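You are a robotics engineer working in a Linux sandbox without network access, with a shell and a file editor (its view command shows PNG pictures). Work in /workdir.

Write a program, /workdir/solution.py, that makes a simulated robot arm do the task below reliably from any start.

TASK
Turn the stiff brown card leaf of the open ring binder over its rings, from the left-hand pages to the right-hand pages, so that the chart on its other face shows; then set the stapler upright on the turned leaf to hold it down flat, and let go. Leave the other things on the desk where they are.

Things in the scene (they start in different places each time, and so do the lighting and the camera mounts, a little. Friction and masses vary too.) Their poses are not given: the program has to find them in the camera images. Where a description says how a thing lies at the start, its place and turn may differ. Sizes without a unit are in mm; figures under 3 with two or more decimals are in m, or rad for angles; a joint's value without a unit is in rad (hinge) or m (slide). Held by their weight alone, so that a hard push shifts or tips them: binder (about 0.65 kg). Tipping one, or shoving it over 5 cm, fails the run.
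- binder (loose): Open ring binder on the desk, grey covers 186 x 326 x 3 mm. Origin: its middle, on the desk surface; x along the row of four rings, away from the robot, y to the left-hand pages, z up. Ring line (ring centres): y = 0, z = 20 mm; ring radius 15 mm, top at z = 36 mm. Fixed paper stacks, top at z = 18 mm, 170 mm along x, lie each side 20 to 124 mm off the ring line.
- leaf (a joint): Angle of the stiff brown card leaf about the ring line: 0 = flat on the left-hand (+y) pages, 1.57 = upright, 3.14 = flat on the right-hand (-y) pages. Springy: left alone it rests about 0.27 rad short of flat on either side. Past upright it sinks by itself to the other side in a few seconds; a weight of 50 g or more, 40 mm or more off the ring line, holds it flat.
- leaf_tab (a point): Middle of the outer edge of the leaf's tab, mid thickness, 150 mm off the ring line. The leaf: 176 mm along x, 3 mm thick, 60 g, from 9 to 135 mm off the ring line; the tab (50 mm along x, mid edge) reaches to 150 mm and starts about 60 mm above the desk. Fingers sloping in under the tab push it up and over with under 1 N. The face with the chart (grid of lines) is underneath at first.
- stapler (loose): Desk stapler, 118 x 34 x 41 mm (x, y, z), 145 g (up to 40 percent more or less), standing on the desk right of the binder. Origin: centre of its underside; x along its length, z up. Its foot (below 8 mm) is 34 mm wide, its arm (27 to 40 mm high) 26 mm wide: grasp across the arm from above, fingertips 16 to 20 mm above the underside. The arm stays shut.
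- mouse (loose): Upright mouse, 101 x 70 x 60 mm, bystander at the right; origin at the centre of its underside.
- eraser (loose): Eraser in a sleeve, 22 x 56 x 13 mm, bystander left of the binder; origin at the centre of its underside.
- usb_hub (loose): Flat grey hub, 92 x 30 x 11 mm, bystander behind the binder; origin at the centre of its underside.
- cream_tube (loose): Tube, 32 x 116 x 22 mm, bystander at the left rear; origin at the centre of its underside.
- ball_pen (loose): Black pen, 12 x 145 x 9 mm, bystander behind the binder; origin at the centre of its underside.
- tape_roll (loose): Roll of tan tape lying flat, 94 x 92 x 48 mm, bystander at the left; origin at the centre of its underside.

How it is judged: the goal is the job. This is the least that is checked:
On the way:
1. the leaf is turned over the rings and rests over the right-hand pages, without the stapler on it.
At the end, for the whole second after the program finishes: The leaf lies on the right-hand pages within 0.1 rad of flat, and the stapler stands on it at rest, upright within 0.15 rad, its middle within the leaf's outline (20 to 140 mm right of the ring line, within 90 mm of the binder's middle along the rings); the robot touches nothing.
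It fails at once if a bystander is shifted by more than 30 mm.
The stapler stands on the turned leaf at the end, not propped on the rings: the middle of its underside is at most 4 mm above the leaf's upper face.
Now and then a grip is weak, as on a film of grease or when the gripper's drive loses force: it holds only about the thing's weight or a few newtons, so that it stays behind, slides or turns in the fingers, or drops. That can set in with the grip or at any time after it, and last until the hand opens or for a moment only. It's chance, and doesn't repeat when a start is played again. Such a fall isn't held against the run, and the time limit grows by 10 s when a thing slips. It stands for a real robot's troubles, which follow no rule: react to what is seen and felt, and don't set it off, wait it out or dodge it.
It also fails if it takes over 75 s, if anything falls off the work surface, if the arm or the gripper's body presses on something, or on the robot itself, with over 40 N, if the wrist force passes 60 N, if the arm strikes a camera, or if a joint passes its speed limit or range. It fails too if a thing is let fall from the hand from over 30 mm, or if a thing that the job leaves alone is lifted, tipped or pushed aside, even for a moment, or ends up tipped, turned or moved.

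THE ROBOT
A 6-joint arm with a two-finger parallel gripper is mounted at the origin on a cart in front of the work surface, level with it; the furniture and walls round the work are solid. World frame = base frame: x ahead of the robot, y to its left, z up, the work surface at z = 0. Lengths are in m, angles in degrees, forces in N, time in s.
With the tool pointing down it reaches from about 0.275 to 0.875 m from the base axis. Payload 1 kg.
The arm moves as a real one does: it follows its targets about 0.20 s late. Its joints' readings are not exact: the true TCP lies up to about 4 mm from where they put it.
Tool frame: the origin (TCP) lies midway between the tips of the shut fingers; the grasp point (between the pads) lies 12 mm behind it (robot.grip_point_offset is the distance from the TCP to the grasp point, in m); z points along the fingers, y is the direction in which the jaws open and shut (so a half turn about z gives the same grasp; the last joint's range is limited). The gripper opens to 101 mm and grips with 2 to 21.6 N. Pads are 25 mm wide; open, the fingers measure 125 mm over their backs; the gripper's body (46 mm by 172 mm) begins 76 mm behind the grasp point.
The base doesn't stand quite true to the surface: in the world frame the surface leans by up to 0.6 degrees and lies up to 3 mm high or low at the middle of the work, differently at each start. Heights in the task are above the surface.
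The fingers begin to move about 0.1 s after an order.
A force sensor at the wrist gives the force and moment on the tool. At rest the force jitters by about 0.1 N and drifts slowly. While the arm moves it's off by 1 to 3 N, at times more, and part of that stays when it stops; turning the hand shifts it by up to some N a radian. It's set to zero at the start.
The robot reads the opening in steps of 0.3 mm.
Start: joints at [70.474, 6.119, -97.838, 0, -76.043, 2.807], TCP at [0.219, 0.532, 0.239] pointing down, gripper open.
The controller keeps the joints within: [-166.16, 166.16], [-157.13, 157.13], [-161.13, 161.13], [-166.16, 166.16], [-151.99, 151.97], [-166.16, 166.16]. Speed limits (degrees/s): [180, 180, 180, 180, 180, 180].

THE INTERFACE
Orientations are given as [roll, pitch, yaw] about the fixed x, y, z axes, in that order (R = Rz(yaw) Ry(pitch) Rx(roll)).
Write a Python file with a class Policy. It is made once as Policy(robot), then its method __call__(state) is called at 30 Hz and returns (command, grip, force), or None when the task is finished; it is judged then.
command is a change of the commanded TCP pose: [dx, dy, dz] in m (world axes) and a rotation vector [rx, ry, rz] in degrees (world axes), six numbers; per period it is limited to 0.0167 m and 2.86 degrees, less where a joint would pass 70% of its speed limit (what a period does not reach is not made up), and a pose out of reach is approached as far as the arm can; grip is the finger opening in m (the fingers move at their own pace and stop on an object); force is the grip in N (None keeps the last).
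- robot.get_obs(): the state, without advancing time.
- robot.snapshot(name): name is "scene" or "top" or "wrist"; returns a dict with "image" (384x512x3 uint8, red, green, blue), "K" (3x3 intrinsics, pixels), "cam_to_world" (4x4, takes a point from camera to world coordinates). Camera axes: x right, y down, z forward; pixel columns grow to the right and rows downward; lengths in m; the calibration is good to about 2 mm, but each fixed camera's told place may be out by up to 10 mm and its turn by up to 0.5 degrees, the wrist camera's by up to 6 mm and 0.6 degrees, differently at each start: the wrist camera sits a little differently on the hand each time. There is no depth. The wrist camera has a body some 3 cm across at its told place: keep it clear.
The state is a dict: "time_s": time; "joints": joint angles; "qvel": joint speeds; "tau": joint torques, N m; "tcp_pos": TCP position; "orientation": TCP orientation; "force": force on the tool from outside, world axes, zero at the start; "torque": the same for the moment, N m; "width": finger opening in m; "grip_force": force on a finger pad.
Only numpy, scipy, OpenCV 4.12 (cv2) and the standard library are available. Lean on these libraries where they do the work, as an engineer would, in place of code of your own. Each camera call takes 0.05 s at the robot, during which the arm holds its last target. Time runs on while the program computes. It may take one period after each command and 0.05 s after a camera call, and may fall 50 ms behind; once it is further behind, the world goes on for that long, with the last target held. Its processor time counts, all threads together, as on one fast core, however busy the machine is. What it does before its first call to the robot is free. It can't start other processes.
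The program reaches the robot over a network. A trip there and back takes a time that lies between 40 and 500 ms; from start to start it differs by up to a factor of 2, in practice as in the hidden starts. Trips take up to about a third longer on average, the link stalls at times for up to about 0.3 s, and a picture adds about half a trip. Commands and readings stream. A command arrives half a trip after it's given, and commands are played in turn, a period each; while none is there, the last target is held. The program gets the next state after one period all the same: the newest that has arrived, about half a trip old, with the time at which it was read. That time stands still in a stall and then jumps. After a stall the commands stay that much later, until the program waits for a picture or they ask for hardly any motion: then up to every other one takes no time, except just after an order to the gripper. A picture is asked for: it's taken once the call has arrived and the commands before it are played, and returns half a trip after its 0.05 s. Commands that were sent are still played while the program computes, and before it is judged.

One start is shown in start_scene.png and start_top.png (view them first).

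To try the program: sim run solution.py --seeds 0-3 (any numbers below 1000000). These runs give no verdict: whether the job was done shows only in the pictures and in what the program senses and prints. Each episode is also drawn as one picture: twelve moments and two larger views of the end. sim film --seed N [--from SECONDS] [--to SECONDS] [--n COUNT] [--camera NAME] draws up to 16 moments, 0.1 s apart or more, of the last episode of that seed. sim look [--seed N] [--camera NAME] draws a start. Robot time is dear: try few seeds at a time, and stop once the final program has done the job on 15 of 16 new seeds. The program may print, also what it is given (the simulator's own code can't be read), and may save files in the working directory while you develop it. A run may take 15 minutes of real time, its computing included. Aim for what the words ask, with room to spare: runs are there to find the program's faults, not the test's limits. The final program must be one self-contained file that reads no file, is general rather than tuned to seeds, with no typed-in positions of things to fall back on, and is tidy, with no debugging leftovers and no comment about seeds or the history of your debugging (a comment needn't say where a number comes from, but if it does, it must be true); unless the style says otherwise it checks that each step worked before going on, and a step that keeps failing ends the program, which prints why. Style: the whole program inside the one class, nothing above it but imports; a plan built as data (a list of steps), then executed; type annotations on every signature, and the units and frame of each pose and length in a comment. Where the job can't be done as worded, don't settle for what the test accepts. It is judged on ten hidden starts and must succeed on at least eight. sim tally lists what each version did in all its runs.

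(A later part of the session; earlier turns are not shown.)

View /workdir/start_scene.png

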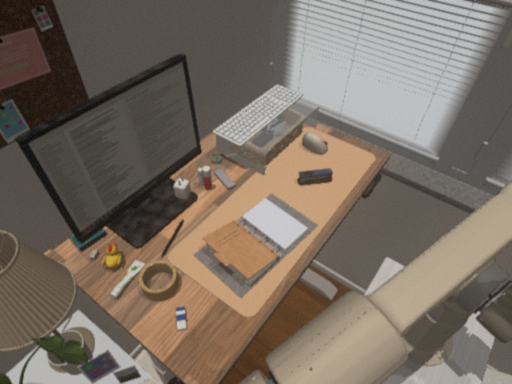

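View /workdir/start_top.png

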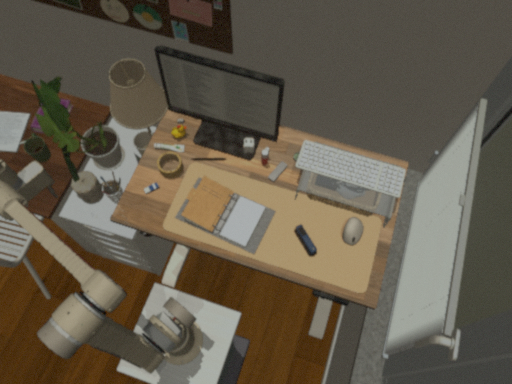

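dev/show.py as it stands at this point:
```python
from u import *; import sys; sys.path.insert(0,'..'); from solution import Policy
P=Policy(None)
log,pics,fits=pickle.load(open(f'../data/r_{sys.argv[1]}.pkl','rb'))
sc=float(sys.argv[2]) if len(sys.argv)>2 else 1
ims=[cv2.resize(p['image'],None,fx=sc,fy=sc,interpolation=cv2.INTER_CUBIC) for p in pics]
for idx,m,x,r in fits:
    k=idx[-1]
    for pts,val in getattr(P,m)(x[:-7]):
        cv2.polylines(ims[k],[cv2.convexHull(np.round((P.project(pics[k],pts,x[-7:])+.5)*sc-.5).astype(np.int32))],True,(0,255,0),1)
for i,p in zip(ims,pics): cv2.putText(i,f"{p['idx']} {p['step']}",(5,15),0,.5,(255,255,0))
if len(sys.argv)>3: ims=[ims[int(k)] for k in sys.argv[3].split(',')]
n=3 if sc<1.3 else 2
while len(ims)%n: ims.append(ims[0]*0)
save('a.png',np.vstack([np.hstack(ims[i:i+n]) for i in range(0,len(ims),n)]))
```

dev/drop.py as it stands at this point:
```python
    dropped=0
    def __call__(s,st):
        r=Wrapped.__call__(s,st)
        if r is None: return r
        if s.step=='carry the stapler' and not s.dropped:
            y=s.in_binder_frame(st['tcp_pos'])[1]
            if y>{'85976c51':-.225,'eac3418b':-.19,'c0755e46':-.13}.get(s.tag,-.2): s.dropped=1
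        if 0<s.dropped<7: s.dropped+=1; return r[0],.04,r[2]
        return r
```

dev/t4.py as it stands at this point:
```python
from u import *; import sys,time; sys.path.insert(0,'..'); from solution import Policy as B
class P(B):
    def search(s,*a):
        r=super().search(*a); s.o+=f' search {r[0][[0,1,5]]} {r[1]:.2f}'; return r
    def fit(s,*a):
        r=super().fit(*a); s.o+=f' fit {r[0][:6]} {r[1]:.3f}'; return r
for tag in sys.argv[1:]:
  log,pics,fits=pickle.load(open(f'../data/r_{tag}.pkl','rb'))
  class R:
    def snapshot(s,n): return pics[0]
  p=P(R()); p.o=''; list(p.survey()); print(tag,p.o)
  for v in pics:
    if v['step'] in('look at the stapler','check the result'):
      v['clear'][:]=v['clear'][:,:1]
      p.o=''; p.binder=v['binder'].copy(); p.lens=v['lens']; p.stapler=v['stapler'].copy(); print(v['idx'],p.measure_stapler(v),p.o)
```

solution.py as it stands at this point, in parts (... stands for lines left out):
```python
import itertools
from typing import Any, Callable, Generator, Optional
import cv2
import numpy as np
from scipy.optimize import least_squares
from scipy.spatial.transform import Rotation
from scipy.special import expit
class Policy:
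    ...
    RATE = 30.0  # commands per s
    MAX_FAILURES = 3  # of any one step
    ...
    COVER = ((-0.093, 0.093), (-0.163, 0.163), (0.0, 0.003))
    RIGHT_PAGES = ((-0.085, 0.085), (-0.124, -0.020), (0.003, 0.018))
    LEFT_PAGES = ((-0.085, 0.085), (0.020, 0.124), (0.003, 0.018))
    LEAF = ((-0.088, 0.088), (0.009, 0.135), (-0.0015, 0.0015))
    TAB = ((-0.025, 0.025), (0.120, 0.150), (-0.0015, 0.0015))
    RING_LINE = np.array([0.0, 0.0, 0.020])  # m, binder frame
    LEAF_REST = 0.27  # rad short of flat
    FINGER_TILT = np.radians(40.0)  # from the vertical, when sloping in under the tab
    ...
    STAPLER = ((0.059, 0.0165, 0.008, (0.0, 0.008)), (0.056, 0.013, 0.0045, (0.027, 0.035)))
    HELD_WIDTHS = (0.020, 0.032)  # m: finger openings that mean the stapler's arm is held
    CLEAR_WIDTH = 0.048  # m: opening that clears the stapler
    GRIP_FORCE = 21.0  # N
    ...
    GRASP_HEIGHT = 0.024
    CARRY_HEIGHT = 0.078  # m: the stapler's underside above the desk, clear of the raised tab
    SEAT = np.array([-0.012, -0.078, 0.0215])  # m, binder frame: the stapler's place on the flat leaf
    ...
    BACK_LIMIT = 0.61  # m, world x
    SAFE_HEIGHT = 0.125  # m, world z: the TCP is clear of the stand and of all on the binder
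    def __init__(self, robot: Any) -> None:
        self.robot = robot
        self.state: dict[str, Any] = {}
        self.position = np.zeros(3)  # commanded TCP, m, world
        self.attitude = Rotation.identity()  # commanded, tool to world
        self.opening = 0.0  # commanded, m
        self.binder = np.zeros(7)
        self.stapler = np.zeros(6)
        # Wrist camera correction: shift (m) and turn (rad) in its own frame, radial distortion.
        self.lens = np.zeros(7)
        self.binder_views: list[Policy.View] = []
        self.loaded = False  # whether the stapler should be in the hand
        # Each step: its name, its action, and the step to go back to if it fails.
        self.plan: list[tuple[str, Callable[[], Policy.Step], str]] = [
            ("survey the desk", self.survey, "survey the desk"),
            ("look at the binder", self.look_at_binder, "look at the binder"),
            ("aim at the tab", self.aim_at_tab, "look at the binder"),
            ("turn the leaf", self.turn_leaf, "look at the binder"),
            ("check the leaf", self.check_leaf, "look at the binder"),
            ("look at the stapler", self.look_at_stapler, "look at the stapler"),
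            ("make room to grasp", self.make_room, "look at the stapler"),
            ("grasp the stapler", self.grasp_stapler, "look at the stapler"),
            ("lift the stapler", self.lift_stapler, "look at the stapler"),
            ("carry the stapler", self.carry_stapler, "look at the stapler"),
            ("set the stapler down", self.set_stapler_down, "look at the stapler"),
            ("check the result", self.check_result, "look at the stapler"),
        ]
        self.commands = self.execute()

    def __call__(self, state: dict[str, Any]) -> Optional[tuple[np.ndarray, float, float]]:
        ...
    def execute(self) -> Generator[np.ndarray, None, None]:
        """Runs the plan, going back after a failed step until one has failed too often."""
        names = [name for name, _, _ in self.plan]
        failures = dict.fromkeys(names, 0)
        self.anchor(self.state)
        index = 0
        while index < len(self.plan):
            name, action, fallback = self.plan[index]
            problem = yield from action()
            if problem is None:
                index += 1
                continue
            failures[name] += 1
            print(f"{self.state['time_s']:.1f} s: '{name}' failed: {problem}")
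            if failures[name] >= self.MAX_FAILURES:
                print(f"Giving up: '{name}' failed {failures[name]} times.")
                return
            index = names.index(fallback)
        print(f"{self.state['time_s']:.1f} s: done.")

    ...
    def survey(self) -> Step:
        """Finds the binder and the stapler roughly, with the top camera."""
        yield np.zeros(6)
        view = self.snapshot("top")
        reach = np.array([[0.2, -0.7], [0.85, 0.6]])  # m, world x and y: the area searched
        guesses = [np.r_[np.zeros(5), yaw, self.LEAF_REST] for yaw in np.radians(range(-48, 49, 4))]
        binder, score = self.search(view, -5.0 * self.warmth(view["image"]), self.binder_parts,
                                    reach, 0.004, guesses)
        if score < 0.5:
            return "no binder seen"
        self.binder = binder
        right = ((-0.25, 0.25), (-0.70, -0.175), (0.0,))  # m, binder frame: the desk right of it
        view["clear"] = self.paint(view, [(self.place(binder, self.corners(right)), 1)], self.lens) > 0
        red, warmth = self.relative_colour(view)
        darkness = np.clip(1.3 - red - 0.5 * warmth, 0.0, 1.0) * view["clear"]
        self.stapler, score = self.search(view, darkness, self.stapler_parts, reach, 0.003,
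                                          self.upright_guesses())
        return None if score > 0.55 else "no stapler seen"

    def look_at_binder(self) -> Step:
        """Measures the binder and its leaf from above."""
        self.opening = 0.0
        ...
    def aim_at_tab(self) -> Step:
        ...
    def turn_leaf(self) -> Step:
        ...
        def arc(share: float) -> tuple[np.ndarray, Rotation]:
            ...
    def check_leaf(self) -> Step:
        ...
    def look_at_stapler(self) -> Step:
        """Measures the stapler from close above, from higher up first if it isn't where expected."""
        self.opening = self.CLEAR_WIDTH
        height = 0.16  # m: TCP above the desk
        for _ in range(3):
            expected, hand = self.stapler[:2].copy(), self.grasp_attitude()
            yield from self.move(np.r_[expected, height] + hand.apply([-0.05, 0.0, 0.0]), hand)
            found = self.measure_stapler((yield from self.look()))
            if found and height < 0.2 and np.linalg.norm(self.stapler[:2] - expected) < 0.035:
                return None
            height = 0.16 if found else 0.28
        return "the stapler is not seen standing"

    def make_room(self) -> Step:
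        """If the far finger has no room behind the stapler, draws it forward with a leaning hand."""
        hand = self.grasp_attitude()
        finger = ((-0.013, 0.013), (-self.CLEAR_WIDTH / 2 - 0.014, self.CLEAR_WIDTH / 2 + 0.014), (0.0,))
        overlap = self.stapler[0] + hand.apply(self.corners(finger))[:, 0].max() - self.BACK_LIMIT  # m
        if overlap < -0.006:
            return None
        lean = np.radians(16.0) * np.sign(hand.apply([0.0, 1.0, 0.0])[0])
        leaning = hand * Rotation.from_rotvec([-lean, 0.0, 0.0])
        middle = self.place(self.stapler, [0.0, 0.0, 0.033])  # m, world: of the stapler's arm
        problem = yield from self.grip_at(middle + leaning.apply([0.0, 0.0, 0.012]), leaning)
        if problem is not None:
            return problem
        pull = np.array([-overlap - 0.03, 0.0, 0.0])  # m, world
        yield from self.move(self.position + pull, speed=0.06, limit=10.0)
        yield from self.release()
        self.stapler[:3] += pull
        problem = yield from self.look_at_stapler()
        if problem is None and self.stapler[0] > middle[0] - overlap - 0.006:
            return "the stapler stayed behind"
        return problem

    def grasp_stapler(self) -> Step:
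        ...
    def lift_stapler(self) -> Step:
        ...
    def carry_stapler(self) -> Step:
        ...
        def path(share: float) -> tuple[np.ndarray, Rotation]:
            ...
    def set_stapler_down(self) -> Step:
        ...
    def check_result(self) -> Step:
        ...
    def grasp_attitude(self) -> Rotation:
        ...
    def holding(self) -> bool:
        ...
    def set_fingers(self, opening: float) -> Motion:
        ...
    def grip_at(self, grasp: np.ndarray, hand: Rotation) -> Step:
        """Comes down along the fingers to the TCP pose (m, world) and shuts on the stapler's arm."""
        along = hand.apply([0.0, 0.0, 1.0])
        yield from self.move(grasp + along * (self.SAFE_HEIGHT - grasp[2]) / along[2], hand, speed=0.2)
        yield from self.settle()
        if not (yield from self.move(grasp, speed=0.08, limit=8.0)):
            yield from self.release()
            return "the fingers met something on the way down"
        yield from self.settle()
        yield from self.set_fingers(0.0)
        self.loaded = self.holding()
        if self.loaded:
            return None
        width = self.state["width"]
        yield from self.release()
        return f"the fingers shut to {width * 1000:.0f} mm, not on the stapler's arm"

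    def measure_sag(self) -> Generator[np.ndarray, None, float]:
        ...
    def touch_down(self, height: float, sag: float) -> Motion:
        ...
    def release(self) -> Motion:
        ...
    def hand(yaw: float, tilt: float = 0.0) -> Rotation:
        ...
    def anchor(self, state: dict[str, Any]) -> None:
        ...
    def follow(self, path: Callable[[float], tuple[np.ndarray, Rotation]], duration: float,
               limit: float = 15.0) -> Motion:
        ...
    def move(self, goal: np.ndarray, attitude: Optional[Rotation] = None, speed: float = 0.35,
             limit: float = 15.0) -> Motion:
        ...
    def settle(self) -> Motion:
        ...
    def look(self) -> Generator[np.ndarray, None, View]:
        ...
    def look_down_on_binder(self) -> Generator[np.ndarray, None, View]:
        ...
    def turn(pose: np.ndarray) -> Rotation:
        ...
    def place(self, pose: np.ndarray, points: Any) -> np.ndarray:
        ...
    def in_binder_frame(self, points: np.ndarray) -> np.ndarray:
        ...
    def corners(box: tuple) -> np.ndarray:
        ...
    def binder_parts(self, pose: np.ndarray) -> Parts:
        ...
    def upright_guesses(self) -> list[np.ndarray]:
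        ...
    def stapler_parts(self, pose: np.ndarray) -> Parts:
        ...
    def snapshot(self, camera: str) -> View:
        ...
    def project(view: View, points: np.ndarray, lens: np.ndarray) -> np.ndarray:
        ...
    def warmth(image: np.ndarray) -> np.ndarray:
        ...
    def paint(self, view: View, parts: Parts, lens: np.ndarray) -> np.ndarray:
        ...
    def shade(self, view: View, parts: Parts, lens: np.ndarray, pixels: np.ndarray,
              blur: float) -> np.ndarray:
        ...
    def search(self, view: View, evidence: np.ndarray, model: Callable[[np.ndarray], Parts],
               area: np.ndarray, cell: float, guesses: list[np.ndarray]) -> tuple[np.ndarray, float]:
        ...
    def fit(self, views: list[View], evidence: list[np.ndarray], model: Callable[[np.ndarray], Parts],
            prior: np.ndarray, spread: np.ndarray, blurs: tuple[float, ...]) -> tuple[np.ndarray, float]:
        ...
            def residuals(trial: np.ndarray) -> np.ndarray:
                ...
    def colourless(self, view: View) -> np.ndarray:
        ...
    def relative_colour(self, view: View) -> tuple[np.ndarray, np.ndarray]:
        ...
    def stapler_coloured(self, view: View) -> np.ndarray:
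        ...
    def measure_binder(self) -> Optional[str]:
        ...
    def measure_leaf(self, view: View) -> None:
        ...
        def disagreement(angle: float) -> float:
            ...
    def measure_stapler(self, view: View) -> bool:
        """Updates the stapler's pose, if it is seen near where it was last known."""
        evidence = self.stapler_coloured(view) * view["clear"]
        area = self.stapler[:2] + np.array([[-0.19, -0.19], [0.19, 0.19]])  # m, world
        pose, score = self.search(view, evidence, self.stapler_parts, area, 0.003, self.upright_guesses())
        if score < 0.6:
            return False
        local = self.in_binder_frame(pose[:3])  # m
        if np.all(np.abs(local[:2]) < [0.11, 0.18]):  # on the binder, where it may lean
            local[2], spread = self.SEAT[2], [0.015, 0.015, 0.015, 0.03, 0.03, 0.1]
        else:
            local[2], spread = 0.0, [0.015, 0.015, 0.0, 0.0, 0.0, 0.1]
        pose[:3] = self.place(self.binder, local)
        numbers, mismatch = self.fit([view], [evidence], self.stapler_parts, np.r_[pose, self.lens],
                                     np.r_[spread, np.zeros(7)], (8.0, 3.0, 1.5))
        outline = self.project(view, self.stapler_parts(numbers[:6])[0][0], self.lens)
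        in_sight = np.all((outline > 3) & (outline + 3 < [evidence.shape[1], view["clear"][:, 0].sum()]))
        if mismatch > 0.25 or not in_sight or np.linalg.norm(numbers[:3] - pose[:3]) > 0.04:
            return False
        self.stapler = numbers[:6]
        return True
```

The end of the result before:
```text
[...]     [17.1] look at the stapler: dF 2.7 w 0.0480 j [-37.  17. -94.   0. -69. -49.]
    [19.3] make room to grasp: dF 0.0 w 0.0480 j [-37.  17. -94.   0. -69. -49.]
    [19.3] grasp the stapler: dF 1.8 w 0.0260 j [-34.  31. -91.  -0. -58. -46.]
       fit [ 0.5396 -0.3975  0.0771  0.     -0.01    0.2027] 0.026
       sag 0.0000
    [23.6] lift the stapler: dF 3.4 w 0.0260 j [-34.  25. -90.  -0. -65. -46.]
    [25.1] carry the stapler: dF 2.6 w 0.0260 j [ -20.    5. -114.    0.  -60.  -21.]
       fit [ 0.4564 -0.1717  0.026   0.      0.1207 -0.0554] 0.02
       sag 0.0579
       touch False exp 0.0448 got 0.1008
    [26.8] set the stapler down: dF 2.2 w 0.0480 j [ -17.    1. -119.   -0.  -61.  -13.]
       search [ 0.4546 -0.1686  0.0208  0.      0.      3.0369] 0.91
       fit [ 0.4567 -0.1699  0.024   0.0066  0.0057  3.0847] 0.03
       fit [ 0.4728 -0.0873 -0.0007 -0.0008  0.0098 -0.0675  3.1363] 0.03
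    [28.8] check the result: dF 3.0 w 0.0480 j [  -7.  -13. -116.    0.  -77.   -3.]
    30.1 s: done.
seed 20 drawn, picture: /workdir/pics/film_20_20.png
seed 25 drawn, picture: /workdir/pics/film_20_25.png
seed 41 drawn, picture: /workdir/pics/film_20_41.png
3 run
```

```bash
cd /workdir; sed -i "s/'85976c51':-.225,'eac3418b':-.19,'c0755e46':-.13/'85976c51':-.27,'eac3418b':-.235,'c0755e46':-.25/" dev/drop.py
(cat solution.py dev/wrap.py; echo "Wrapped=Policy
class Policy(Wrapped):"; cat dev/drop.py) > dev/run.py; sim run dev/run.py --seeds 20,41,25 | awk '/^seed|peaks/{print;p=0} /carry the stapler:/{p=1} p'
```

```text
seed 20: ran (45.08 s, 0.78 s of it while the program computed)
  peaks (forces smoothed over 0.04 s; joint_speed as a share of its limit): {'wrist_N': 7.84, 'joint_speed': 0.61}
    [24.5] carry the stapler: dF 3.8 w 0.0480 j [  -4.    2. -117.    0.  -60.   11.]
    27.1 s: 'carry the stapler' failed: the stapler dropped or met something
       search [ 0.4978 -0.1547 -0.0007  0.      0.      2.5133] 0.91
       fit [ 0.4987 -0.1548 -0.0008  0.      0.      2.5384] 0.089
    [27.1] look at the stapler: dF 2.2 w 0.0480 j [  -9.   -4. -117.   -0.  -67.   32.]
    [28.3] make room to grasp: dF 0.0 w 0.0480 j [  -9.   -4. -117.   -0.  -67.   32.]
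    [28.3] grasp the stapler: dF 2.2 w 0.0260 j [ -14.   13. -115.    0.  -52.   20.]
       fit [ 0.4972 -0.1548  0.0818  0.      0.0796 -0.5966] 0.023
       sag 0.0000
    [33.0] lift the stapler: dF 3.6 w 0.0260 j [ -14.    6. -113.    0.  -60.   20.]
    [34.4] carry the stapler: dF 2.5 w 0.0260 j [  -7.    3. -116.   -0.  -60.   17.]
       fit [ 0.4837 -0.0298  0.0848  0.      0.1121  0.0319] 0.019
       sag 0.0000
       touch True exp 0.0447 got 0.0439
    [35.7] set the stapler down: dF 10.3 w 0.0480 j [  -0.    2. -119.    0.  -59.   -1.]
       search [ 0.4832 -0.0265  0.0207  0.      0.      0.1047] 0.91
       fit [ 0.4847 -0.0272  0.0181  0.0222  0.0147  0.0217] 0.032
       fit [ 0.4944  0.0503 -0.0004 -0.0003  0.001   0.0175  3.1394] 0.03
    [41.8] check the result: dF 3.5 w 0.0480 j [  10.  -11. -114.    0.  -77.    8.]
    43.1 s: done.
seed 41: ran (40.72 s, 0.97 s of it while the program computed)
  peaks (forces smoothed over 0.04 s; joint_speed as a share of its limit): {'wrist_N': 3.03, 'joint_speed': 0.63}
    [24.7] carry the stapler: dF 3.3 w 0.0480 j [  -2.    9. -110.    0.  -61.   -5.]
    27.9 s: 'carry the stapler' failed: the stapler dropped or met something
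       search [ 0.4915 -0.177   0.0031  0.      0.      2.7227] 0.67
       fit [ 0.4881 -0.1786  0.0019  0.      0.      2.5474] 0.315
       search [ 0.4885 -0.177   0.0031  0.      0.      2.7227] 0.61
       fit [ 0.4865 -0.1781  0.0019  0.      0.      2.5387] 0.274
       search [ 0.4885 -0.177   0.0031  0.      0.      2.7227] 0.6
       fit [ 0.4861 -0.1779  0.0019  0.      0.      2.5426] 0.273
    [27.9] look at the stapler: dF 2.5 w 0.0480 j [  -8.   -8. -107.   -0.  -81.   16.]
    31.4 s: 'look at the stapler' failed: the stapler is not seen standing
       search [ 0.4915 -0.177   0.0031  0.      0.      2.7227] 0.67
       fit [ 0.4888 -0.1783  0.0019  0.      0.      2.5666] 0.332
       search [ 0.4885 -0.177   0.0031  0.      0.      2.7227] 0.6
       fit [ 0.4863 -0.1784  0.0019  0.      0.      2.5676] 0.282
       search [ 0.4885 -0.177   0.0031  0.      0.      2.7227] 0.61
       fit [ 0.4864 -0.178   0.0019  0.      0.      2.537 ] 0.276
    [31.4] look at the stapler: dF 3.2 w 0.0480 j [  -8.   -8. -107.   -0.  -81.   16.]
    35.1 s: 'look at the stapler' failed: the stapler is not seen standing
       search [ 0.4885 -0.177   0.0031  0.      0.      2.7227] 0.66
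       fit [ 0.4889 -0.178   0.0019  0.      0.      2.5439] 0.312
       search [ 0.4885 -0.177   0.0031  0.      0.      2.7227] 0.6
       fit [ 0.487  -0.1771  0.0019  0.      0.      2.5225] 0.269
       search [ 0.4885 -0.177   0.0031  0.      0.      2.7227] 0.61
       fit [ 0.4906 -0.1719  0.0019  0.      0.      2.3809] 0.219
    [35.1] look at the stapler: dF 3.2 w 0.0480 j [  -8.   -8. -107.   -0.  -81.   16.]
    38.9 s: 'look at the stapler' failed: the stapler is not seen standing
    Giving up: 'look at the stapler' failed 3 times.
seed 25: ran (42.63 s, 0.75 s of it while the program computed)
  peaks (forces smoothed over 0.04 s; joint_speed as a share of its limit): {'wrist_N': 7.69, 'joint_speed': 0.68}
    [25.2] carry the stapler: dF 3.3 w 0.0480 j [ -17.    2. -118.   -0.  -61.  -14.]
    27.8 s: 'carry the stapler' failed: the stapler dropped or met something
       search [ 0.4658 -0.215  -0.0016  0.      0.      3.0369] 0.83
       fit [ 0.4692 -0.2181  0.0248  0.0138 -0.0028  3.009 ] 0.073
    [27.8] look at the stapler: dF 2.7 w 0.0480 j [ -26.   -1. -114.   -0.  -67.  -30.]
    [28.8] make room to grasp: dF 0.0 w 0.0480 j [ -26.   -1. -114.   -0.  -67.  -30.]
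    [28.8] grasp the stapler: dF 1.8 w 0.0260 j [ -22.   10. -115.    0.  -55.  -14.]
       fit [ 0.4683 -0.2193  0.0757  0.      0.0207 -0.1198] 0.037
       sag 0.0023
    [32.7] lift the stapler: dF 4.3 w 0.0260 j [ -22.    6. -114.    0.  -60.  -14.]
    [33.7] carry the stapler: dF 2.1 w 0.0260 j [ -20.    4. -115.   -0.  -60.  -13.]
       fit [ 0.4556 -0.1662  0.0758  0.      0.0046 -0.0654] 0.023
       sag 0.0018
       touch True exp 0.0448 got 0.0493
    [34.5] set the stapler down: dF 10.7 w 0.0480 j [ -17.    3. -119.    0.  -58.  -13.]
       search [ 0.4547 -0.1626  0.0208  0.      0.      3.0369] 0.92
       fit [ 0.4566 -0.164   0.0236  0.0055  0.0074  3.0781] 0.028
       fit [ 0.4728 -0.0873 -0.0007 -0.0008  0.0098 -0.0684  3.1361] 0.028
    [39.5] check the result: dF 2.7 w 0.0480 j [  -7.  -13. -116.    0.  -77.   -3.]
    40.8 s: done.
seed 20 drawn, picture: /workdir/pics/film_23_20.png
seed 25 drawn, picture: /workdir/pics/film_23_25.png
seed 41 drawn, picture: /workdir/pics/film_23_41.png
```

```bash
cd /workdir/dev; python3 show.py eac3418b 1.5 6,7
```

View /workdir/pics/a.png

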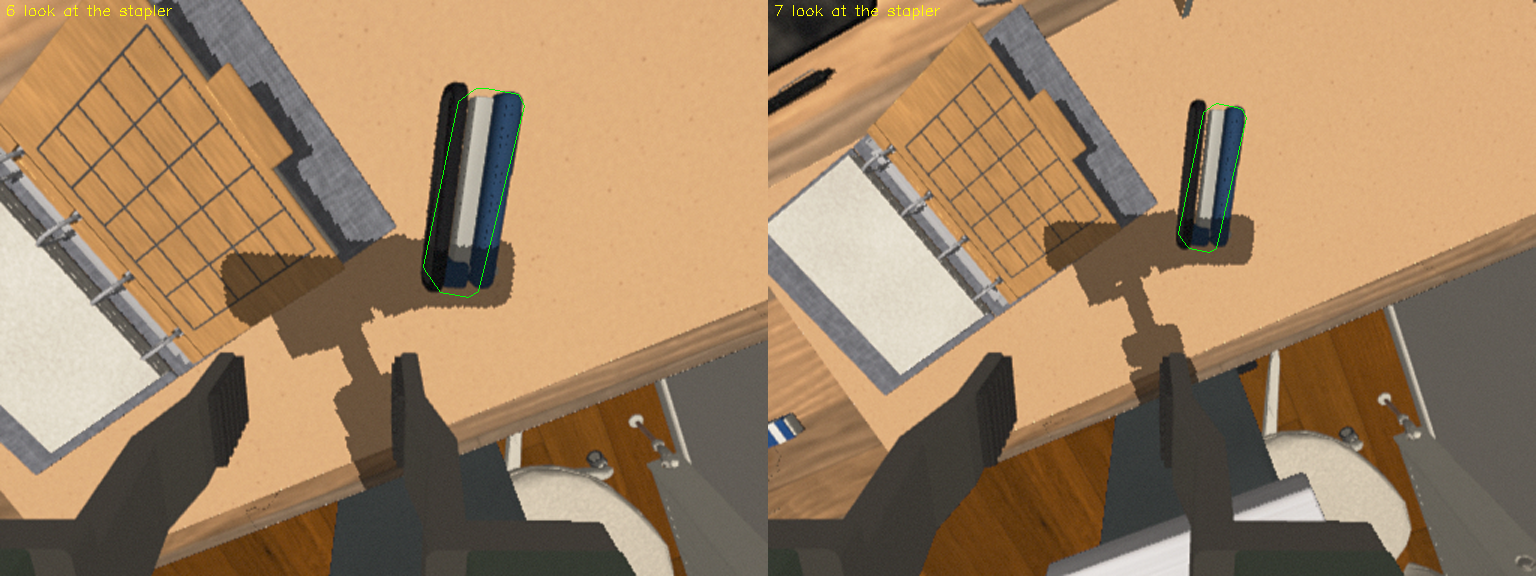

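```bash
cd /workdir; python3 - <<'E'
s=open('solution.py').read()
def rep(a,b):
    global s
    assert s.count(a)==1,a
    s=s.replace(a,b)
rep('''self.turn_leaf, "look at the binder")''','''self.turn_leaf, "check the leaf")''')
rep("the step to go back to if it fails","the step to go on from if it fails")
rep('''            index = names.index(fallback)
''','''            yield from self.settle()
            index = names.index(fallback)
''')
i=s.index('        outline = self.project(view, self.stapler_parts(numbers[:6])'); j=s.index('        self.stapler = numbers[:6]')
s=s[:i]+'''        parts = self.stapler_parts(numbers[:6])
        outline = self.project(view, parts[0][0], self.lens)
        in_sight = np.all((outline > 3) & (outline + 3 < [evidence.shape[1], view["clear"][:, 0].sum()]))
        if mismatch > 0.22 or not in_sight or numbers[0] > self.BACK_LIMIT:
            return False
        if evidence[self.paint(view, parts, self.lens) > 0].mean() < 0.75:
            return False  # its bright magazine shows, so it lies on its side
'''+s[j:]
rep('''        self.stapler, score = self.search(view, darkness, self.stapler_parts, reach, 0.003,
                                          self.upright_guesses())
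        return None if score > 0.55 else "no stapler seen"
''','''        stapler, score = self.search(view, darkness, self.stapler_parts, reach, 0.003,
                                     self.upright_guesses())
        if score < 0.55 or stapler[0] > self.BACK_LIMIT + 0.03:
            return "no stapler seen"
        self.stapler = stapler
        return None
''')
rep('''            yield from self.move(np.r_[expected, height] + hand.apply([-0.05, 0.0, 0.0]), hand)
''','''            offset = hand.apply([-0.05, 0.0, 0.0])  # m, tool frame to world: puts the camera over it
            yield from self.move(np.r_[expected, height] + offset, hand)
''')
rep('''        hand = self.grasp_attitude()
        finger = ((-0.013, 0.013), (-self.CLEAR_WIDTH / 2 - 0.014, self.CLEAR_WIDTH / 2 + 0.014), (0.0,))
        overlap = self.stapler[0] + hand.apply(self.corners(finger))[:, 0].max() - self.BACK_LIMIT  # m
''','''        hand = self.grasp_attitude()
        half_span = self.CLEAR_WIDTH / 2 + 0.014  # m, to the fingers' backs
        fingers = self.corners(((-0.013, 0.013), (-half_span, half_span), (0.0,)))  # m, tool frame
        overlap = self.stapler[0] + hand.apply(fingers)[:, 0].max() - self.BACK_LIMIT  # m, world x
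''')
open('solution.py','w').write(s)
E
cd dev; sed -i 's/v\[.clear.\]\[:\]=.*/v["clear"][:]=v["clear"][:,:1]/; s/print(v\[.idx.\],p.measure_stapler(v),p.o)/r=p.measure_stapler(v); m=p.paint(v,p.stapler_parts(p.last[:6]),p.lens)>0; print(v["idx"],r,"fill %.2f"%p.stapler_coloured(v)[m].mean(),p.o)/; s/r=super().fit(\*a);/r=super().fit(*a); s.last=r[0];/' t4.py; python3 t4.py eac3418b 85976c51 c0755e46 3c4963ab 74454828 4b97a5e3| cut -c1-150; cat ../solution.py
```

```text
eac3418b  search [0.532  0.048  0.1396] 0.80 search [ 0.41  -0.37   1.885] 0.90
4 True fill 0.98  search [ 0.418 -0.371  1.885] 0.92 fit [ 0.4199 -0.373   0.0031  0.      0.      1.8435] 0.049
6 False fill 0.78  search [ 0.4915 -0.177   2.7227] 0.67 fit [ 0.4881 -0.1786  0.0019  0.      0.      2.5474] 0.315
7 False fill 0.67  search [ 0.4885 -0.177   2.7227] 0.61 fit [ 0.4865 -0.1781  0.0019  0.      0.      2.5387] 0.274
8 False fill 0.67  search [ 0.4885 -0.177   2.7227] 0.60 fit [ 0.4861 -0.1779  0.0019  0.      0.      2.5426] 0.273
9 False fill 0.78  search [ 0.4915 -0.177   2.7227] 0.67 fit [ 0.4888 -0.1783  0.0019  0.      0.      2.5666] 0.332
10 False fill 0.67  search [ 0.4885 -0.177   2.7227] 0.60 fit [ 0.4863 -0.1784  0.0019  0.      0.      2.5676] 0.282
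11 False fill 0.67  search [ 0.4885 -0.177   2.7227] 0.61 fit [ 0.4864 -0.178   0.0019  0.      0.      2.537 ] 0.276
12 False fill 0.76  search [ 0.4885 -0.177   2.7227] 0.66 fit [ 0.4889 -0.178   0.0019  0.      0.      2.5439] 0.312
13 False fill 0.68  search [ 0.4885 -0.177   2.7227] 0.60 fit [ 0.487  -0.1771  0.0019  0.      0.      2.5225] 0.269
14 False fill 0.59  search [ 0.4885 -0.177   2.7227] 0.61 fit [ 0.4906 -0.1719  0.0019  0.      0.      2.3809] 0.219
85976c51  search [0.488 0.04  0.   ] 0.82 search [ 0.515  -0.262   2.0944] 0.87
4 True fill 0.96  search [ 0.514  -0.248   2.0944] 0.93 fit [ 0.5158 -0.2498 -0.0007  0.      0.      2.1339] 0.040
6 True fill 0.98  search [ 0.4978 -0.1547  2.5133] 0.91 fit [ 0.4987 -0.1548 -0.0008  0.      0.      2.5384] 0.089
9 True fill 0.94  search [ 0.4832 -0.0265  0.1047] 0.91 fit [ 0.4847 -0.0272  0.0181  0.0222  0.0147  0.0217] 0.032
c0755e46  search [ 0.456  -0.092  -0.0698] 0.83 search [ 0.533  -0.397   0.2094] 0.86
4 True fill 0.98  search [ 0.541  -0.398   0.2094] 0.88 fit [ 0.5433 -0.3968 -0.0016  0.      0.      0.206 ] 0.067
6 True fill 0.95  search [ 0.4658 -0.215   3.0369] 0.83 fit [ 0.4692 -0.2181  0.0248  0.0138 -0.0028  3.009 ] 0.073
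9 True fill 0.94  search [ 0.4547 -0.1626  3.0369] 0.92 fit [ 0.4566 -0.164   0.0236  0.0055  0.0074  3.0781] 0.028
3c4963ab  search [0.5    0.024  0.2094] 0.82 search [ 0.542  -0.259   1.7802] 0.90
4 True fill 0.95  search [ 0.552 -0.269  1.885] 0.89 fit [ 0.5527 -0.2689 -0.0015  0.      0.      1.8164] 0.034
5 True fill 0.89  search [ 0.552 -0.266  1.885] 0.88 fit [ 0.5536 -0.2679 -0.0014  0.      0.      1.819 ] 0.076
6 True fill 0.90  search [ 0.552 -0.266  1.885] 0.88 fit [ 0.5535 -0.2679 -0.0014  0.      0.      1.82  ] 0.068
7 True fill 0.95  search [ 0.552 -0.269  1.885] 0.89 fit [ 0.5527 -0.269  -0.0015  0.      0.      1.8161] 0.036
8 True fill 0.90  search [ 0.552 -0.266  1.885] 0.88 fit [ 0.5534 -0.2678 -0.0014  0.      0.      1.82  ] 0.069
9 True fill 0.90  search [ 0.552 -0.266  1.885] 0.88 fit [ 0.5535 -0.268  -0.0014  0.      0.      1.8178] 0.062
10 True fill 0.95  search [ 0.552 -0.269  1.885] 0.89 fit [ 0.5528 -0.269  -0.0015  0.      0.      1.8157] 0.041
11 True fill 0.91  search [ 0.552 -0.266  1.885] 0.88 fit [ 0.5534 -0.2679 -0.0014  0.      0.      1.8195] 0.067
12 True fill 0.90  search [ 0.552 -0.266  1.885] 0.88 fit [ 0.5535 -0.268  -0.0014  0.      0.      1.8212] 0.066
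74454828  search [ 0.556   0.096  -0.1396] 0.79 search [ 0.593  -0.31    1.4661] 0.88
4 True fill 0.97  search [ 0.583  -0.308   1.4661] 0.87 fit [ 0.5815 -0.3095 -0.0021  0.      0.      1.4347] 0.043
8 True fill 0.96  search [0.5242 0.0192 3.0369] 0.92 fit [0.5265 0.018  0.0218 0.001  0.0107 3.0139] 0.028
4b97a5e3  search [ 0.444 -0.028  0.   ] 0.78 search [ 0.548  -0.352   1.9897] 0.87
4 True fill 0.94  search [ 0.559  -0.363   1.9897] 0.89 fit [ 0.5605 -0.363  -0.0036  0.      0.      2.    ] 0.042
8 True fill 0.96  search [ 0.4478 -0.1146  0.1047] 0.88 fit [ 0.4502 -0.1162  0.0183  0.0009 -0.0087  0.0158] 0.032
import itertools
from typing import Any, Callable, Generator, Optional

import cv2
import numpy as np
from scipy.optimize import least_squares
from scipy.spatial.transform import Rotation
from scipy.special import expit


class Policy:
    """Turns the binder's leaf over its rings and weighs it down with the stapler.

    Lengths are in m, angles in rad, forces in N and times in s, unless noted.
    A thing's pose is [x, y, z, roll, pitch, yaw] in the world frame; the binder's
    has the leaf's angle as a seventh number.
    """

    View = dict[str, Any]  # a snapshot, plus "clear": the pixels the hand can't hide
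    Parts = list[tuple[np.ndarray, int]]  # convex solids (m, world), each painted 1 or 0
    Motion = Generator[np.ndarray, None, bool]  # yields commands; False if it was stopped
    Step = Generator[np.ndarray, None, Optional[str]]  # yields commands; returns what failed

    RATE = 30.0  # commands per s
    MAX_FAILURES = 3  # of any one step

    # Boxes as (x, y, z) ranges in m: binder frame, and the leaf's frame on the ring line.
    COVER = ((-0.093, 0.093), (-0.163, 0.163), (0.0, 0.003))
    RIGHT_PAGES = ((-0.085, 0.085), (-0.124, -0.020), (0.003, 0.018))
    LEFT_PAGES = ((-0.085, 0.085), (0.020, 0.124), (0.003, 0.018))
    LEAF = ((-0.088, 0.088), (0.009, 0.135), (-0.0015, 0.0015))
    TAB = ((-0.025, 0.025), (0.120, 0.150), (-0.0015, 0.0015))
    RING_LINE = np.array([0.0, 0.0, 0.020])  # m, binder frame
    LEAF_REST = 0.27  # rad short of flat
    FINGER_TILT = np.radians(40.0)  # from the vertical, when sloping in under the tab

    # The stapler's foot and arm, m, its own frame: half length, half width, chamfer, z range.
    STAPLER = ((0.059, 0.0165, 0.008, (0.0, 0.008)), (0.056, 0.013, 0.0045, (0.027, 0.035)))
    HELD_WIDTHS = (0.020, 0.032)  # m: finger openings that mean the stapler's arm is held
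    CLEAR_WIDTH = 0.048  # m: opening that clears the stapler
    GRIP_FORCE = 21.0  # N
    # m: fingertips above the stapler's underside. The pads span the whole arm, and the fingers'
    # slides stay above the keyboard stand, which they overhang when the stapler is near it.
    GRASP_HEIGHT = 0.024
    CARRY_HEIGHT = 0.078  # m: the stapler's underside above the desk, clear of the raised tab
    SEAT = np.array([-0.012, -0.078, 0.0215])  # m, binder frame: the stapler's place on the flat leaf

    # Keep-out for the fingers: the fixed keyboard stand at the back of the desk.
    BACK_LIMIT = 0.61  # m, world x
    SAFE_HEIGHT = 0.125  # m, world z: the TCP is clear of the stand and of all on the binder

    def __init__(self, robot: Any) -> None:
        self.robot = robot
        self.state: dict[str, Any] = {}
        self.position = np.zeros(3)  # commanded TCP, m, world
        self.attitude = Rotation.identity()  # commanded, tool to world
        self.opening = 0.0  # commanded, m
        self.binder = np.zeros(7)
        self.stapler = np.zeros(6)
        # Wrist camera correction: shift (m) and turn (rad) in its own frame, radial distortion.
        self.lens = np.zeros(7)
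        self.binder_views: list[Policy.View] = []
        self.loaded = False  # whether the stapler should be in the hand
        # Each step: its name, its action, and the step to go on from if it fails.
        self.plan: list[tuple[str, Callable[[], Policy.Step], str]] = [
            ("survey the desk", self.survey, "survey the desk"),
            ("look at the binder", self.look_at_binder, "look at the binder"),
            ("aim at the tab", self.aim_at_tab, "look at the binder"),
            ("turn the leaf", self.turn_leaf, "check the leaf"),
            ("check the leaf", self.check_leaf, "look at the binder"),
            ("look at the stapler", self.look_at_stapler, "look at the stapler"),
            ("make room to grasp", self.make_room, "look at the stapler"),
            ("grasp the stapler", self.grasp_stapler, "look at the stapler"),
            ("lift the stapler", self.lift_stapler, "look at the stapler"),
            ("carry the stapler", self.carry_stapler, "look at the stapler"),
            ("set the stapler down", self.set_stapler_down, "look at the stapler"),
            ("check the result", self.check_result, "look at the stapler"),
        ]
        self.commands = self.execute()

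    def __call__(self, state: dict[str, Any]) -> Optional[tuple[np.ndarray, float, float]]:
        self.state = state
        command = next(self.commands, None)
        return None if command is None else (command, self.opening, self.GRIP_FORCE)

    def execute(self) -> Generator[np.ndarray, None, None]:
        """Runs the plan, going back after a failed step until one has failed too often."""
        names = [name for name, _, _ in self.plan]
        failures = dict.fromkeys(names, 0)
        self.anchor(self.state)
        index = 0
        while index < len(self.plan):
            name, action, fallback = self.plan[index]
            problem = yield from action()
            if problem is None:
                index += 1
                continue
            failures[name] += 1
            print(f"{self.state['time_s']:.1f} s: '{name}' failed: {problem}")
            if failures[name] >= self.MAX_FAILURES:
                print(f"Giving up: '{name}' failed {failures[name]} times.")
                return
            yield from self.settle()
            index = names.index(fallback)
        print(f"{self.state['time_s']:.1f} s: done.")

    # ---------------------------------------------------------------- steps

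    def survey(self) -> Step:
        """Finds the binder and the stapler roughly, with the top camera."""
        yield np.zeros(6)
        view = self.snapshot("top")
        reach = np.array([[0.2, -0.7], [0.85, 0.6]])  # m, world x and y: the area searched
        guesses = [np.r_[np.zeros(5), yaw, self.LEAF_REST] for yaw in np.radians(range(-48, 49, 4))]
        binder, score = self.search(view, -5.0 * self.warmth(view["image"]), self.binder_parts,
                                    reach, 0.004, guesses)
        if score < 0.5:
            return "no binder seen"
        self.binder = binder
        right = ((-0.25, 0.25), (-0.70, -0.175), (0.0,))  # m, binder frame: the desk right of it
        view["clear"] = self.paint(view, [(self.place(binder, self.corners(right)), 1)], self.lens) > 0
        red, warmth = self.relative_colour(view)
        darkness = np.clip(1.3 - red - 0.5 * warmth, 0.0, 1.0) * view["clear"]
        stapler, score = self.search(view, darkness, self.stapler_parts, reach, 0.003,
                                     self.upright_guesses())
        if score < 0.55 or stapler[0] > self.BACK_LIMIT + 0.03:
            return "no stapler seen"
        self.stapler = stapler
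        return None

    def look_at_binder(self) -> Step:
        """Measures the binder and its leaf from above."""
        self.opening = 0.0
        self.binder[6] = self.LEAF_REST
        self.binder_views = [(yield from self.look_down_on_binder())]
        return self.measure_binder()

    def aim_at_tab(self) -> Step:
        """Slopes the hand outside the tab; this second view also calibrates the wrist camera."""
        # The slope never leans away from the robot: that spares the last joint's range.
        sloped = self.hand(max(self.binder[5], 0.0) - np.pi / 2, self.FINGER_TILT)
        yield from self.move(self.place(self.binder, [0.0, 0.20, 0.13]), sloped)  # m, binder frame
        self.binder_views.append((yield from self.look()))
        return self.measure_binder()

    def turn_leaf(self) -> Step:
        """Slides the shut fingers under the tab and sweeps them round the ring line."""
        corner = self.attitude.apply([0.0125, 0.0, 0.0])  # m, world: TCP to the tips' upper edge
        back = self.attitude.apply([0.0, 0.0, -1.0])

        def arc(share: float) -> tuple[np.ndarray, Rotation]:
            angle = np.radians(7.0 + 123.0 * share)
            radius = np.interp(angle, np.radians([50.0, 90.0]), [0.130, 0.110])  # m off the ring line
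            point = self.RING_LINE + radius * np.array([0.0, np.cos(angle), np.sin(angle)])
            return self.place(self.binder, point) - corner, self.attitude

        under = arc(0.0)[0]  # m, world
        beside = under + self.turn(self.binder).apply([0.0, 0.006, 0.0])  # m, world
        yield from self.move(beside + 0.05 * back, speed=0.15)
        free = ((yield from self.move(beside, speed=0.06, limit=8.0))
                and (yield from self.move(under, speed=0.04, limit=8.0))
                and (yield from self.follow(arc, 3.6, limit=8.0)))
        yield from self.move(self.position + 0.04 * back, speed=0.15, limit=np.inf)
        return None if free else "the fingers met too much resistance"

    def check_leaf(self) -> Step:
        """Watches the leaf until it has sunk to its rest over the right-hand pages."""
        for _ in range(4):
            self.measure_leaf((yield from self.look_down_on_binder()))
            if self.binder[6] > np.pi - self.LEAF_REST - 0.15:
                return None
        return f"the leaf stays at {self.binder[6]:.2f} rad"

    def look_at_stapler(self) -> Step:
        """Measures the stapler from close above, from higher up first if it isn't where expected."""
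        self.opening = self.CLEAR_WIDTH
        height = 0.16  # m: TCP above the desk
        for _ in range(3):
            expected, hand = self.stapler[:2].copy(), self.grasp_attitude()
            offset = hand.apply([-0.05, 0.0, 0.0])  # m, tool frame to world: puts the camera over it
            yield from self.move(np.r_[expected, height] + offset, hand)
            found = self.measure_stapler((yield from self.look()))
            if found and height < 0.2 and np.linalg.norm(self.stapler[:2] - expected) < 0.035:
                return None
            height = 0.16 if found else 0.28
        return "the stapler is not seen standing"

    def make_room(self) -> Step:
        """If the far finger has no room behind the stapler, draws it forward with a leaning hand."""
        hand = self.grasp_attitude()
        half_span = self.CLEAR_WIDTH / 2 + 0.014  # m, to the fingers' backs
        fingers = self.corners(((-0.013, 0.013), (-half_span, half_span), (0.0,)))  # m, tool frame
        overlap = self.stapler[0] + hand.apply(fingers)[:, 0].max() - self.BACK_LIMIT  # m, world x
        if overlap < -0.006:
            return None
        lean = np.radians(16.0) * np.sign(hand.apply([0.0, 1.0, 0.0])[0])
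        leaning = hand * Rotation.from_rotvec([-lean, 0.0, 0.0])
        middle = self.place(self.stapler, [0.0, 0.0, 0.033])  # m, world: of the stapler's arm
        problem = yield from self.grip_at(middle + leaning.apply([0.0, 0.0, 0.012]), leaning)
        if problem is not None:
            return problem
        pull = np.array([-overlap - 0.03, 0.0, 0.0])  # m, world
        yield from self.move(self.position + pull, speed=0.06, limit=10.0)
        yield from self.release()
        self.stapler[:3] += pull
        problem = yield from self.look_at_stapler()
        if problem is None and self.stapler[0] > middle[0] - overlap - 0.006:
            return "the stapler stayed behind"
< truncated lines 244-399 >
...limit (N) or a gripped stapler is lost.
        """
        rest = np.array(self.state["force"])
        for phase in np.linspace(0.0, np.pi, int(duration * self.RATE) + 2)[1:]:
            lost = self.loaded and not self.holding()
            if lost or np.linalg.norm(self.state["force"] - rest) > limit:
                return False
            position, attitude = path((1.0 - np.cos(phase)) / 2.0)
            command = np.r_[position - self.position,
                            (attitude * self.attitude.inv()).as_rotvec(degrees=True)]
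            self.position, self.attitude = position, attitude
            yield command
        return True

    def move(self, goal: np.ndarray, attitude: Optional[Rotation] = None, speed: float = 0.35,
             limit: float = 15.0) -> Motion:
        """Straight move of the TCP to goal (m, world), at a peak speed in m/s."""
        start, first = self.position, self.attitude
        swing = np.zeros(3) if attitude is None else (attitude * first.inv()).as_rotvec()
        duration = np.pi / 2 * max(np.linalg.norm(goal - start) / speed, np.linalg.norm(swing) / 1.3)
        return (yield from self.follow(
            lambda share: (start + share * (goal - start), Rotation.from_rotvec(share * swing) * first),
            max(duration, 0.4), limit))

    def settle(self) -> Motion:
        """Waits until the readings show the arm at rest, at the commanded place if it gets there."""
        deadline = self.state["time_s"] + 1.3
        while self.state["time_s"] < deadline:
            if (np.linalg.norm(self.state["tcp_pos"] - self.position) < 0.0015
                    and np.abs(self.state["qvel"]).max() < 2.0):  # degrees/s
                return True
            yield np.zeros(6)
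        return False

    def look(self) -> Generator[np.ndarray, None, View]:
        """Takes a wrist picture once the arm is at rest."""
        yield from self.settle()
        view = self.snapshot("wrist")
        self.anchor(self.robot.get_obs())
        fingertip_row = self.project(view, self.position[None], self.lens)[0, 1]
        view["clear"][int(fingertip_row) - 22:] = False
        return view

    def look_down_on_binder(self) -> Generator[np.ndarray, None, View]:
        above = self.place(self.binder, [-0.04, 0.0, 0.24])  # m, binder frame
        yield from self.move(above, self.hand(self.binder[5]))
        return (yield from self.look())

    # ---------------------------------------------------------------- models

    @staticmethod
    def turn(pose: np.ndarray) -> Rotation:
        return Rotation.from_euler("xyz", pose[3:6])

    def place(self, pose: np.ndarray, points: Any) -> np.ndarray:
        """Points of a thing (m, its own frame) in the world frame."""
        return self.turn(pose).apply(points) + pose[:3]

    def in_binder_frame(self, points: np.ndarray) -> np.ndarray:
        """World points (m) in the binder's frame."""
        return self.turn(self.binder).inv().apply(points - self.binder[:3])

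    @staticmethod
    def corners(box: tuple) -> np.ndarray:
        return np.array(list(itertools.product(*box)))

    def binder_parts(self, pose: np.ndarray) -> Parts:
        """The binder's colourless parts (1), with the brown leaf (0) in front of them."""
        hinge = Rotation.from_rotvec([pose[6], 0.0, 0.0])
        return ([(self.place(pose, self.corners(box)), 1)
                 for box in (self.COVER, self.LEFT_PAGES, self.RIGHT_PAGES)]
                + [(self.place(pose, hinge.apply(self.corners(box)) + self.RING_LINE), 0)
                   for box in (self.LEAF, self.TAB)])

    def upright_guesses(self) -> list[np.ndarray]:
        """Poses of the stapler at the origin, at its last known height, turned every way."""
        return [np.r_[0.0, 0.0, self.stapler[2], 0.0, 0.0, yaw] for yaw in np.radians(range(0, 180, 6))]

    def stapler_parts(self, pose: np.ndarray) -> Parts:
        """The hull of the stapler's foot and arm."""
        points = [self.corners(((-x, x), (-y, y), heights))
                  for length, width, chamfer, heights in self.STAPLER
                  for x, y in ((length, width - chamfer), (length - chamfer, width))]
        return [(self.place(pose, np.concatenate(points)), 1)]

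    # ---------------------------------------------------------------- vision

    def snapshot(self, camera: str) -> View:
        view = dict(self.robot.snapshot(camera))
        view["clear"] = np.ones(view["image"].shape[:2], bool)
        return view

    @staticmethod
    def project(view: View, points: np.ndarray, lens: np.ndarray) -> np.ndarray:
        """World points (m) to pixels, through the camera correction lens."""
        camera = view["cam_to_world"]
        local = Rotation.from_rotvec(lens[3:6]).apply((points - camera[:3, 3]) @ camera[:3, :3]) + lens[:3]
        flat = local[:, :2] / np.maximum(local[:, 2:], 0.01)
        flat *= 1.0 + lens[6] * np.minimum((flat ** 2).sum(axis=1, keepdims=True), 2.0)
        return flat @ view["K"][:2, :2].T + view["K"][:2, 2]

    @staticmethod
    def warmth(image: np.ndarray) -> np.ndarray:
        """High on the desk and the leaf, near 0 on greys, negative on blue; blind to shadows."""
        warm, blue = image[..., :2].max(axis=2).astype(np.float32), image[..., 2]
        return (warm - blue) / (warm + blue + 10.0)

    def paint(self, view: View, parts: Parts, lens: np.ndarray) -> np.ndarray:
        """The parts' silhouette in the view, to the nearest pixel."""
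        mask = np.zeros(view["clear"].shape, np.uint8)
        for points, value in parts:
            outline = np.round(self.project(view, points, lens)).astype(np.int32)
            cv2.fillConvexPoly(mask, cv2.convexHull(outline), value)
        return mask

    def shade(self, view: View, parts: Parts, lens: np.ndarray, pixels: np.ndarray,
              blur: float) -> np.ndarray:
        """The parts' silhouette at the given pixels, blurred (pixels) so that it varies smoothly."""
        shade = np.zeros(len(pixels))
        for points, value in parts:
            outline = self.project(view, points, lens)
            hull = outline[cv2.convexHull(outline.astype(np.float32), returnPoints=False)[:, 0]]
            edges = np.roll(hull, -1, axis=0) - hull
            normals = edges[:, ::-1] * [1, -1] / (np.linalg.norm(edges, axis=1, keepdims=True) + 1e-9)
            outside = (normals @ pixels.T - (hull * normals).sum(axis=1, keepdims=True)).max(axis=0)
            shade += (value - shade) * expit(-1.7 * outside / blur)
        return shade

    def search(self, view: View, evidence: np.ndarray, model: Callable[[np.ndarray], Parts],
               area: np.ndarray, cell: float, guesses: list[np.ndarray]) -> tuple[np.ndarray, float]:
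        """Slides each guess's plan view over the area (two corners: m, world x and y).

        The evidence image is about 1 higher on the thing than round it. Returns the pose that
        correlates best with it, and that correlation.
        """
        grid = np.mgrid[area[0, 0]:area[1, 0]:cell, area[0, 1]:area[1, 1]:cell]
        height = np.concatenate([points for points, _ in model(guesses[0])])[:, 2].mean()
        points = np.c_[grid.reshape(2, -1).T, np.full(grid[0].size, height)]
        pixels = self.project(view, points, self.lens).astype(np.float32).reshape(*grid[0].shape, 2)
        plan = cv2.remap(evidence, pixels, None, cv2.INTER_LINEAR)
        plan += 0.2 * (np.indices(plan.shape).sum(axis=0) % 2)  # dither: blank areas must score low
        best, best_score = guesses[0], -1.0
        for guess in guesses:
            outlines = [(np.round(points[:, 1::-1] / cell).astype(np.int32), value)
                        for points, value in model(guess)]
            half = np.abs(np.concatenate([outline for outline, _ in outlines])).max(axis=0) + 5
            template = np.zeros(2 * half[::-1] + 1, np.float32)
            for outline, value in outlines:
                cv2.fillConvexPoly(template, cv2.convexHull(outline + half), value)
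            _, score, _, corner = cv2.minMaxLoc(cv2.matchTemplate(plan, template, cv2.TM_CCOEFF_NORMED))
            if score > best_score:
                best, best_score = np.r_[area[0] + cell * (corner + half)[::-1], guess[2:]], score
        return best, best_score

    def fit(self, views: list[View], evidence: list[np.ndarray], model: Callable[[np.ndarray], Parts],
            prior: np.ndarray, spread: np.ndarray, blurs: tuple[float, ...]) -> tuple[np.ndarray, float]:
        """Fits a silhouette to the evidence images (1 inside, 0 outside), coarse to fine.

        prior is the pose followed by the camera correction, and spread is how far each number may
        be off (0 holds it). Returns the fitted numbers and the mean mismatch along the outline.
        """
        free = np.diag(spread)[spread > 0]
        offsets, mismatch = np.zeros(len(free)), 1.0
        for blur in blurs:
            numbers, samples = prior + offsets @ free, []
            for view, image in zip(views, evidence):
                mask = self.paint(view, model(numbers[:-7]), numbers[-7:])
                band = cv2.morphologyEx(mask, cv2.MORPH_GRADIENT, np.ones((int(5 * blur) | 1,) * 2))
                found = np.argwhere((band > 0) & view["clear"])
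                if len(found) < 100:
                    return prior, 1.0
                rows, columns = np.random.default_rng(0).choice(found, 1200).T
                samples.append((view, np.c_[columns, rows].astype(float),
                                cv2.GaussianBlur(image, (0, 0), blur)[rows, columns]))

            def residuals(trial: np.ndarray) -> np.ndarray:
                values = prior + trial @ free
                parts = model(values[:-7])
                errors = np.concatenate([self.shade(view, parts, values[-7:], pixels, blur) - seen
                                         for view, pixels, seen in samples])
                return np.r_[errors / (1.0 + (errors / 0.4) ** 2) ** 0.25, trial / blur]

            result = least_squares(residuals, offsets, method="lm", ftol=1e-3, max_nfev=10 * len(free))
            offsets, mismatch = result.x, float(np.abs(result.fun[:-len(free)]).mean())
        return prior + offsets @ free, mismatch

    def colourless(self, view: View) -> np.ndarray:
        """1 where the view is as colourless as the binder, 0 where as warm as the desk round it."""
        warmth = self.warmth(view["image"])
        mask = self.paint(view, [(points, 1) for points, _ in self.binder_parts(self.binder)], self.lens)
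        surround = cv2.dilate(mask, np.ones((61, 61))) > mask
        grey = np.percentile(warmth[mask > 0], 30)
        desk = np.percentile(warmth[surround & (warmth > grey + 0.06)], 25)
        warm = np.maximum(cv2.dilate(warmth, np.ones((3, 3))), desk)  # the leaf is warmer still
        return np.clip(0.5 + (grey + warm - 2.0 * warmth) / (warm - grey), 0.0, 1.0).astype(np.float32)

    def relative_colour(self, view: View) -> tuple[np.ndarray, np.ndarray]:
        """The view's red and its warmth, each as a share of the lit desk's."""
        red, warmth = view["image"][..., 0].astype(np.float32), self.warmth(view["image"])
        return (red / float(np.percentile(red[view["clear"]], 75) + 1.0),
                warmth / max(float(np.percentile(warmth[view["clear"]], 75)), 0.1))

    def stapler_coloured(self, view: View) -> np.ndarray:
        """1 where the view is black or dark blue, 0 on the desk and the binder, shadows included."""
        red, warmth = self.relative_colour(view)
        on_grey = cv2.dilate(self.paint(view, self.binder_parts(self.binder), self.lens), np.ones((5, 5)))
        margin = np.where(on_grey, 0.33 - red - 0.5 * np.minimum(warmth, 0.0), 0.83 - red - 0.5 * warmth)
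        evidence = np.clip(0.5 + margin / 0.25, 0.0, 1.0).astype(np.float32)
        return cv2.morphologyEx(evidence, cv2.MORPH_OPEN, np.ones((5, 5)))  # drops the chart's lines

    def measure_binder(self) -> Optional[str]:
        """Refines the binder's pose and the camera correction from the binder views."""
        prior = np.r_[self.binder[:2], 0.0, 0.0, 0.0, self.binder[5:], np.zeros(6), -0.02]
        spread = np.r_[0.03, 0.03, 0.003, 0.006, 0.006, 0.1, 0.1, [0.003] * 3, [0.005] * 3, 0.02]
        numbers, mismatch = self.fit(self.binder_views, [self.colourless(view) for view in self.binder_views],
                                     self.binder_parts, prior, spread, (10.0, 4.0, 1.5))
        if mismatch > 0.15:
            return f"the binder's outline does not match (mismatch {mismatch:.2f})"
        self.binder, self.lens = numbers[:7], numbers[7:]
        return None

    def measure_leaf(self, view: View) -> None:
        """Finds the leaf's angle, on either side, and follows any small shift of the binder."""
        evidence = self.colourless(view)

        def disagreement(angle: float) -> float:
            mask = self.paint(view, self.binder_parts(np.r_[self.binder[:6], angle]), self.lens)
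            return np.abs(mask - evidence)[view["clear"]].mean()

        self.binder[6] = min(np.linspace(0.0, np.pi, 25), key=disagreement)
        spread = np.r_[0.005, 0.005, 0.003, 0.0, 0.0, 0.03, 0.1, np.zeros(7)]
        numbers, mismatch = self.fit([view], [evidence], self.binder_parts,
                                     np.r_[self.binder, self.lens], spread, (4.0, 1.5))
        if mismatch < 0.15:
            self.binder[[0, 1, 6]] = numbers[[0, 1, 6]]

    def measure_stapler(self, view: View) -> bool:
        """Updates the stapler's pose, if it is seen near where it was last known."""
        evidence = self.stapler_coloured(view) * view["clear"]
        area = self.stapler[:2] + np.array([[-0.19, -0.19], [0.19, 0.19]])  # m, world
        pose, score = self.search(view, evidence, self.stapler_parts, area, 0.003, self.upright_guesses())
        if score < 0.6:
            return False
        local = self.in_binder_frame(pose[:3])  # m
        if np.all(np.abs(local[:2]) < [0.11, 0.18]):  # on the binder, where it may lean
            local[2], spread = self.SEAT[2], [0.015, 0.015, 0.015, 0.03, 0.03, 0.1]
        else:
            local[2], spread = 0.0, [0.015, 0.015, 0.0, 0.0, 0.0, 0.1]
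        pose[:3] = self.place(self.binder, local)
        numbers, mismatch = self.fit([view], [evidence], self.stapler_parts, np.r_[pose, self.lens],
                                     np.r_[spread, np.zeros(7)], (8.0, 3.0, 1.5))
        parts = self.stapler_parts(numbers[:6])
        outline = self.project(view, parts[0][0], self.lens)
        in_sight = np.all((outline > 3) & (outline + 3 < [evidence.shape[1], view["clear"][:, 0].sum()]))
        if mismatch > 0.22 or not in_sight or numbers[0] > self.BACK_LIMIT:
            return False
        if evidence[self.paint(view, parts, self.lens) > 0].mean() < 0.75:
            return False  # its bright magazine shows, so it lies on its side
        self.stapler = numbers[:6]
        return True
```

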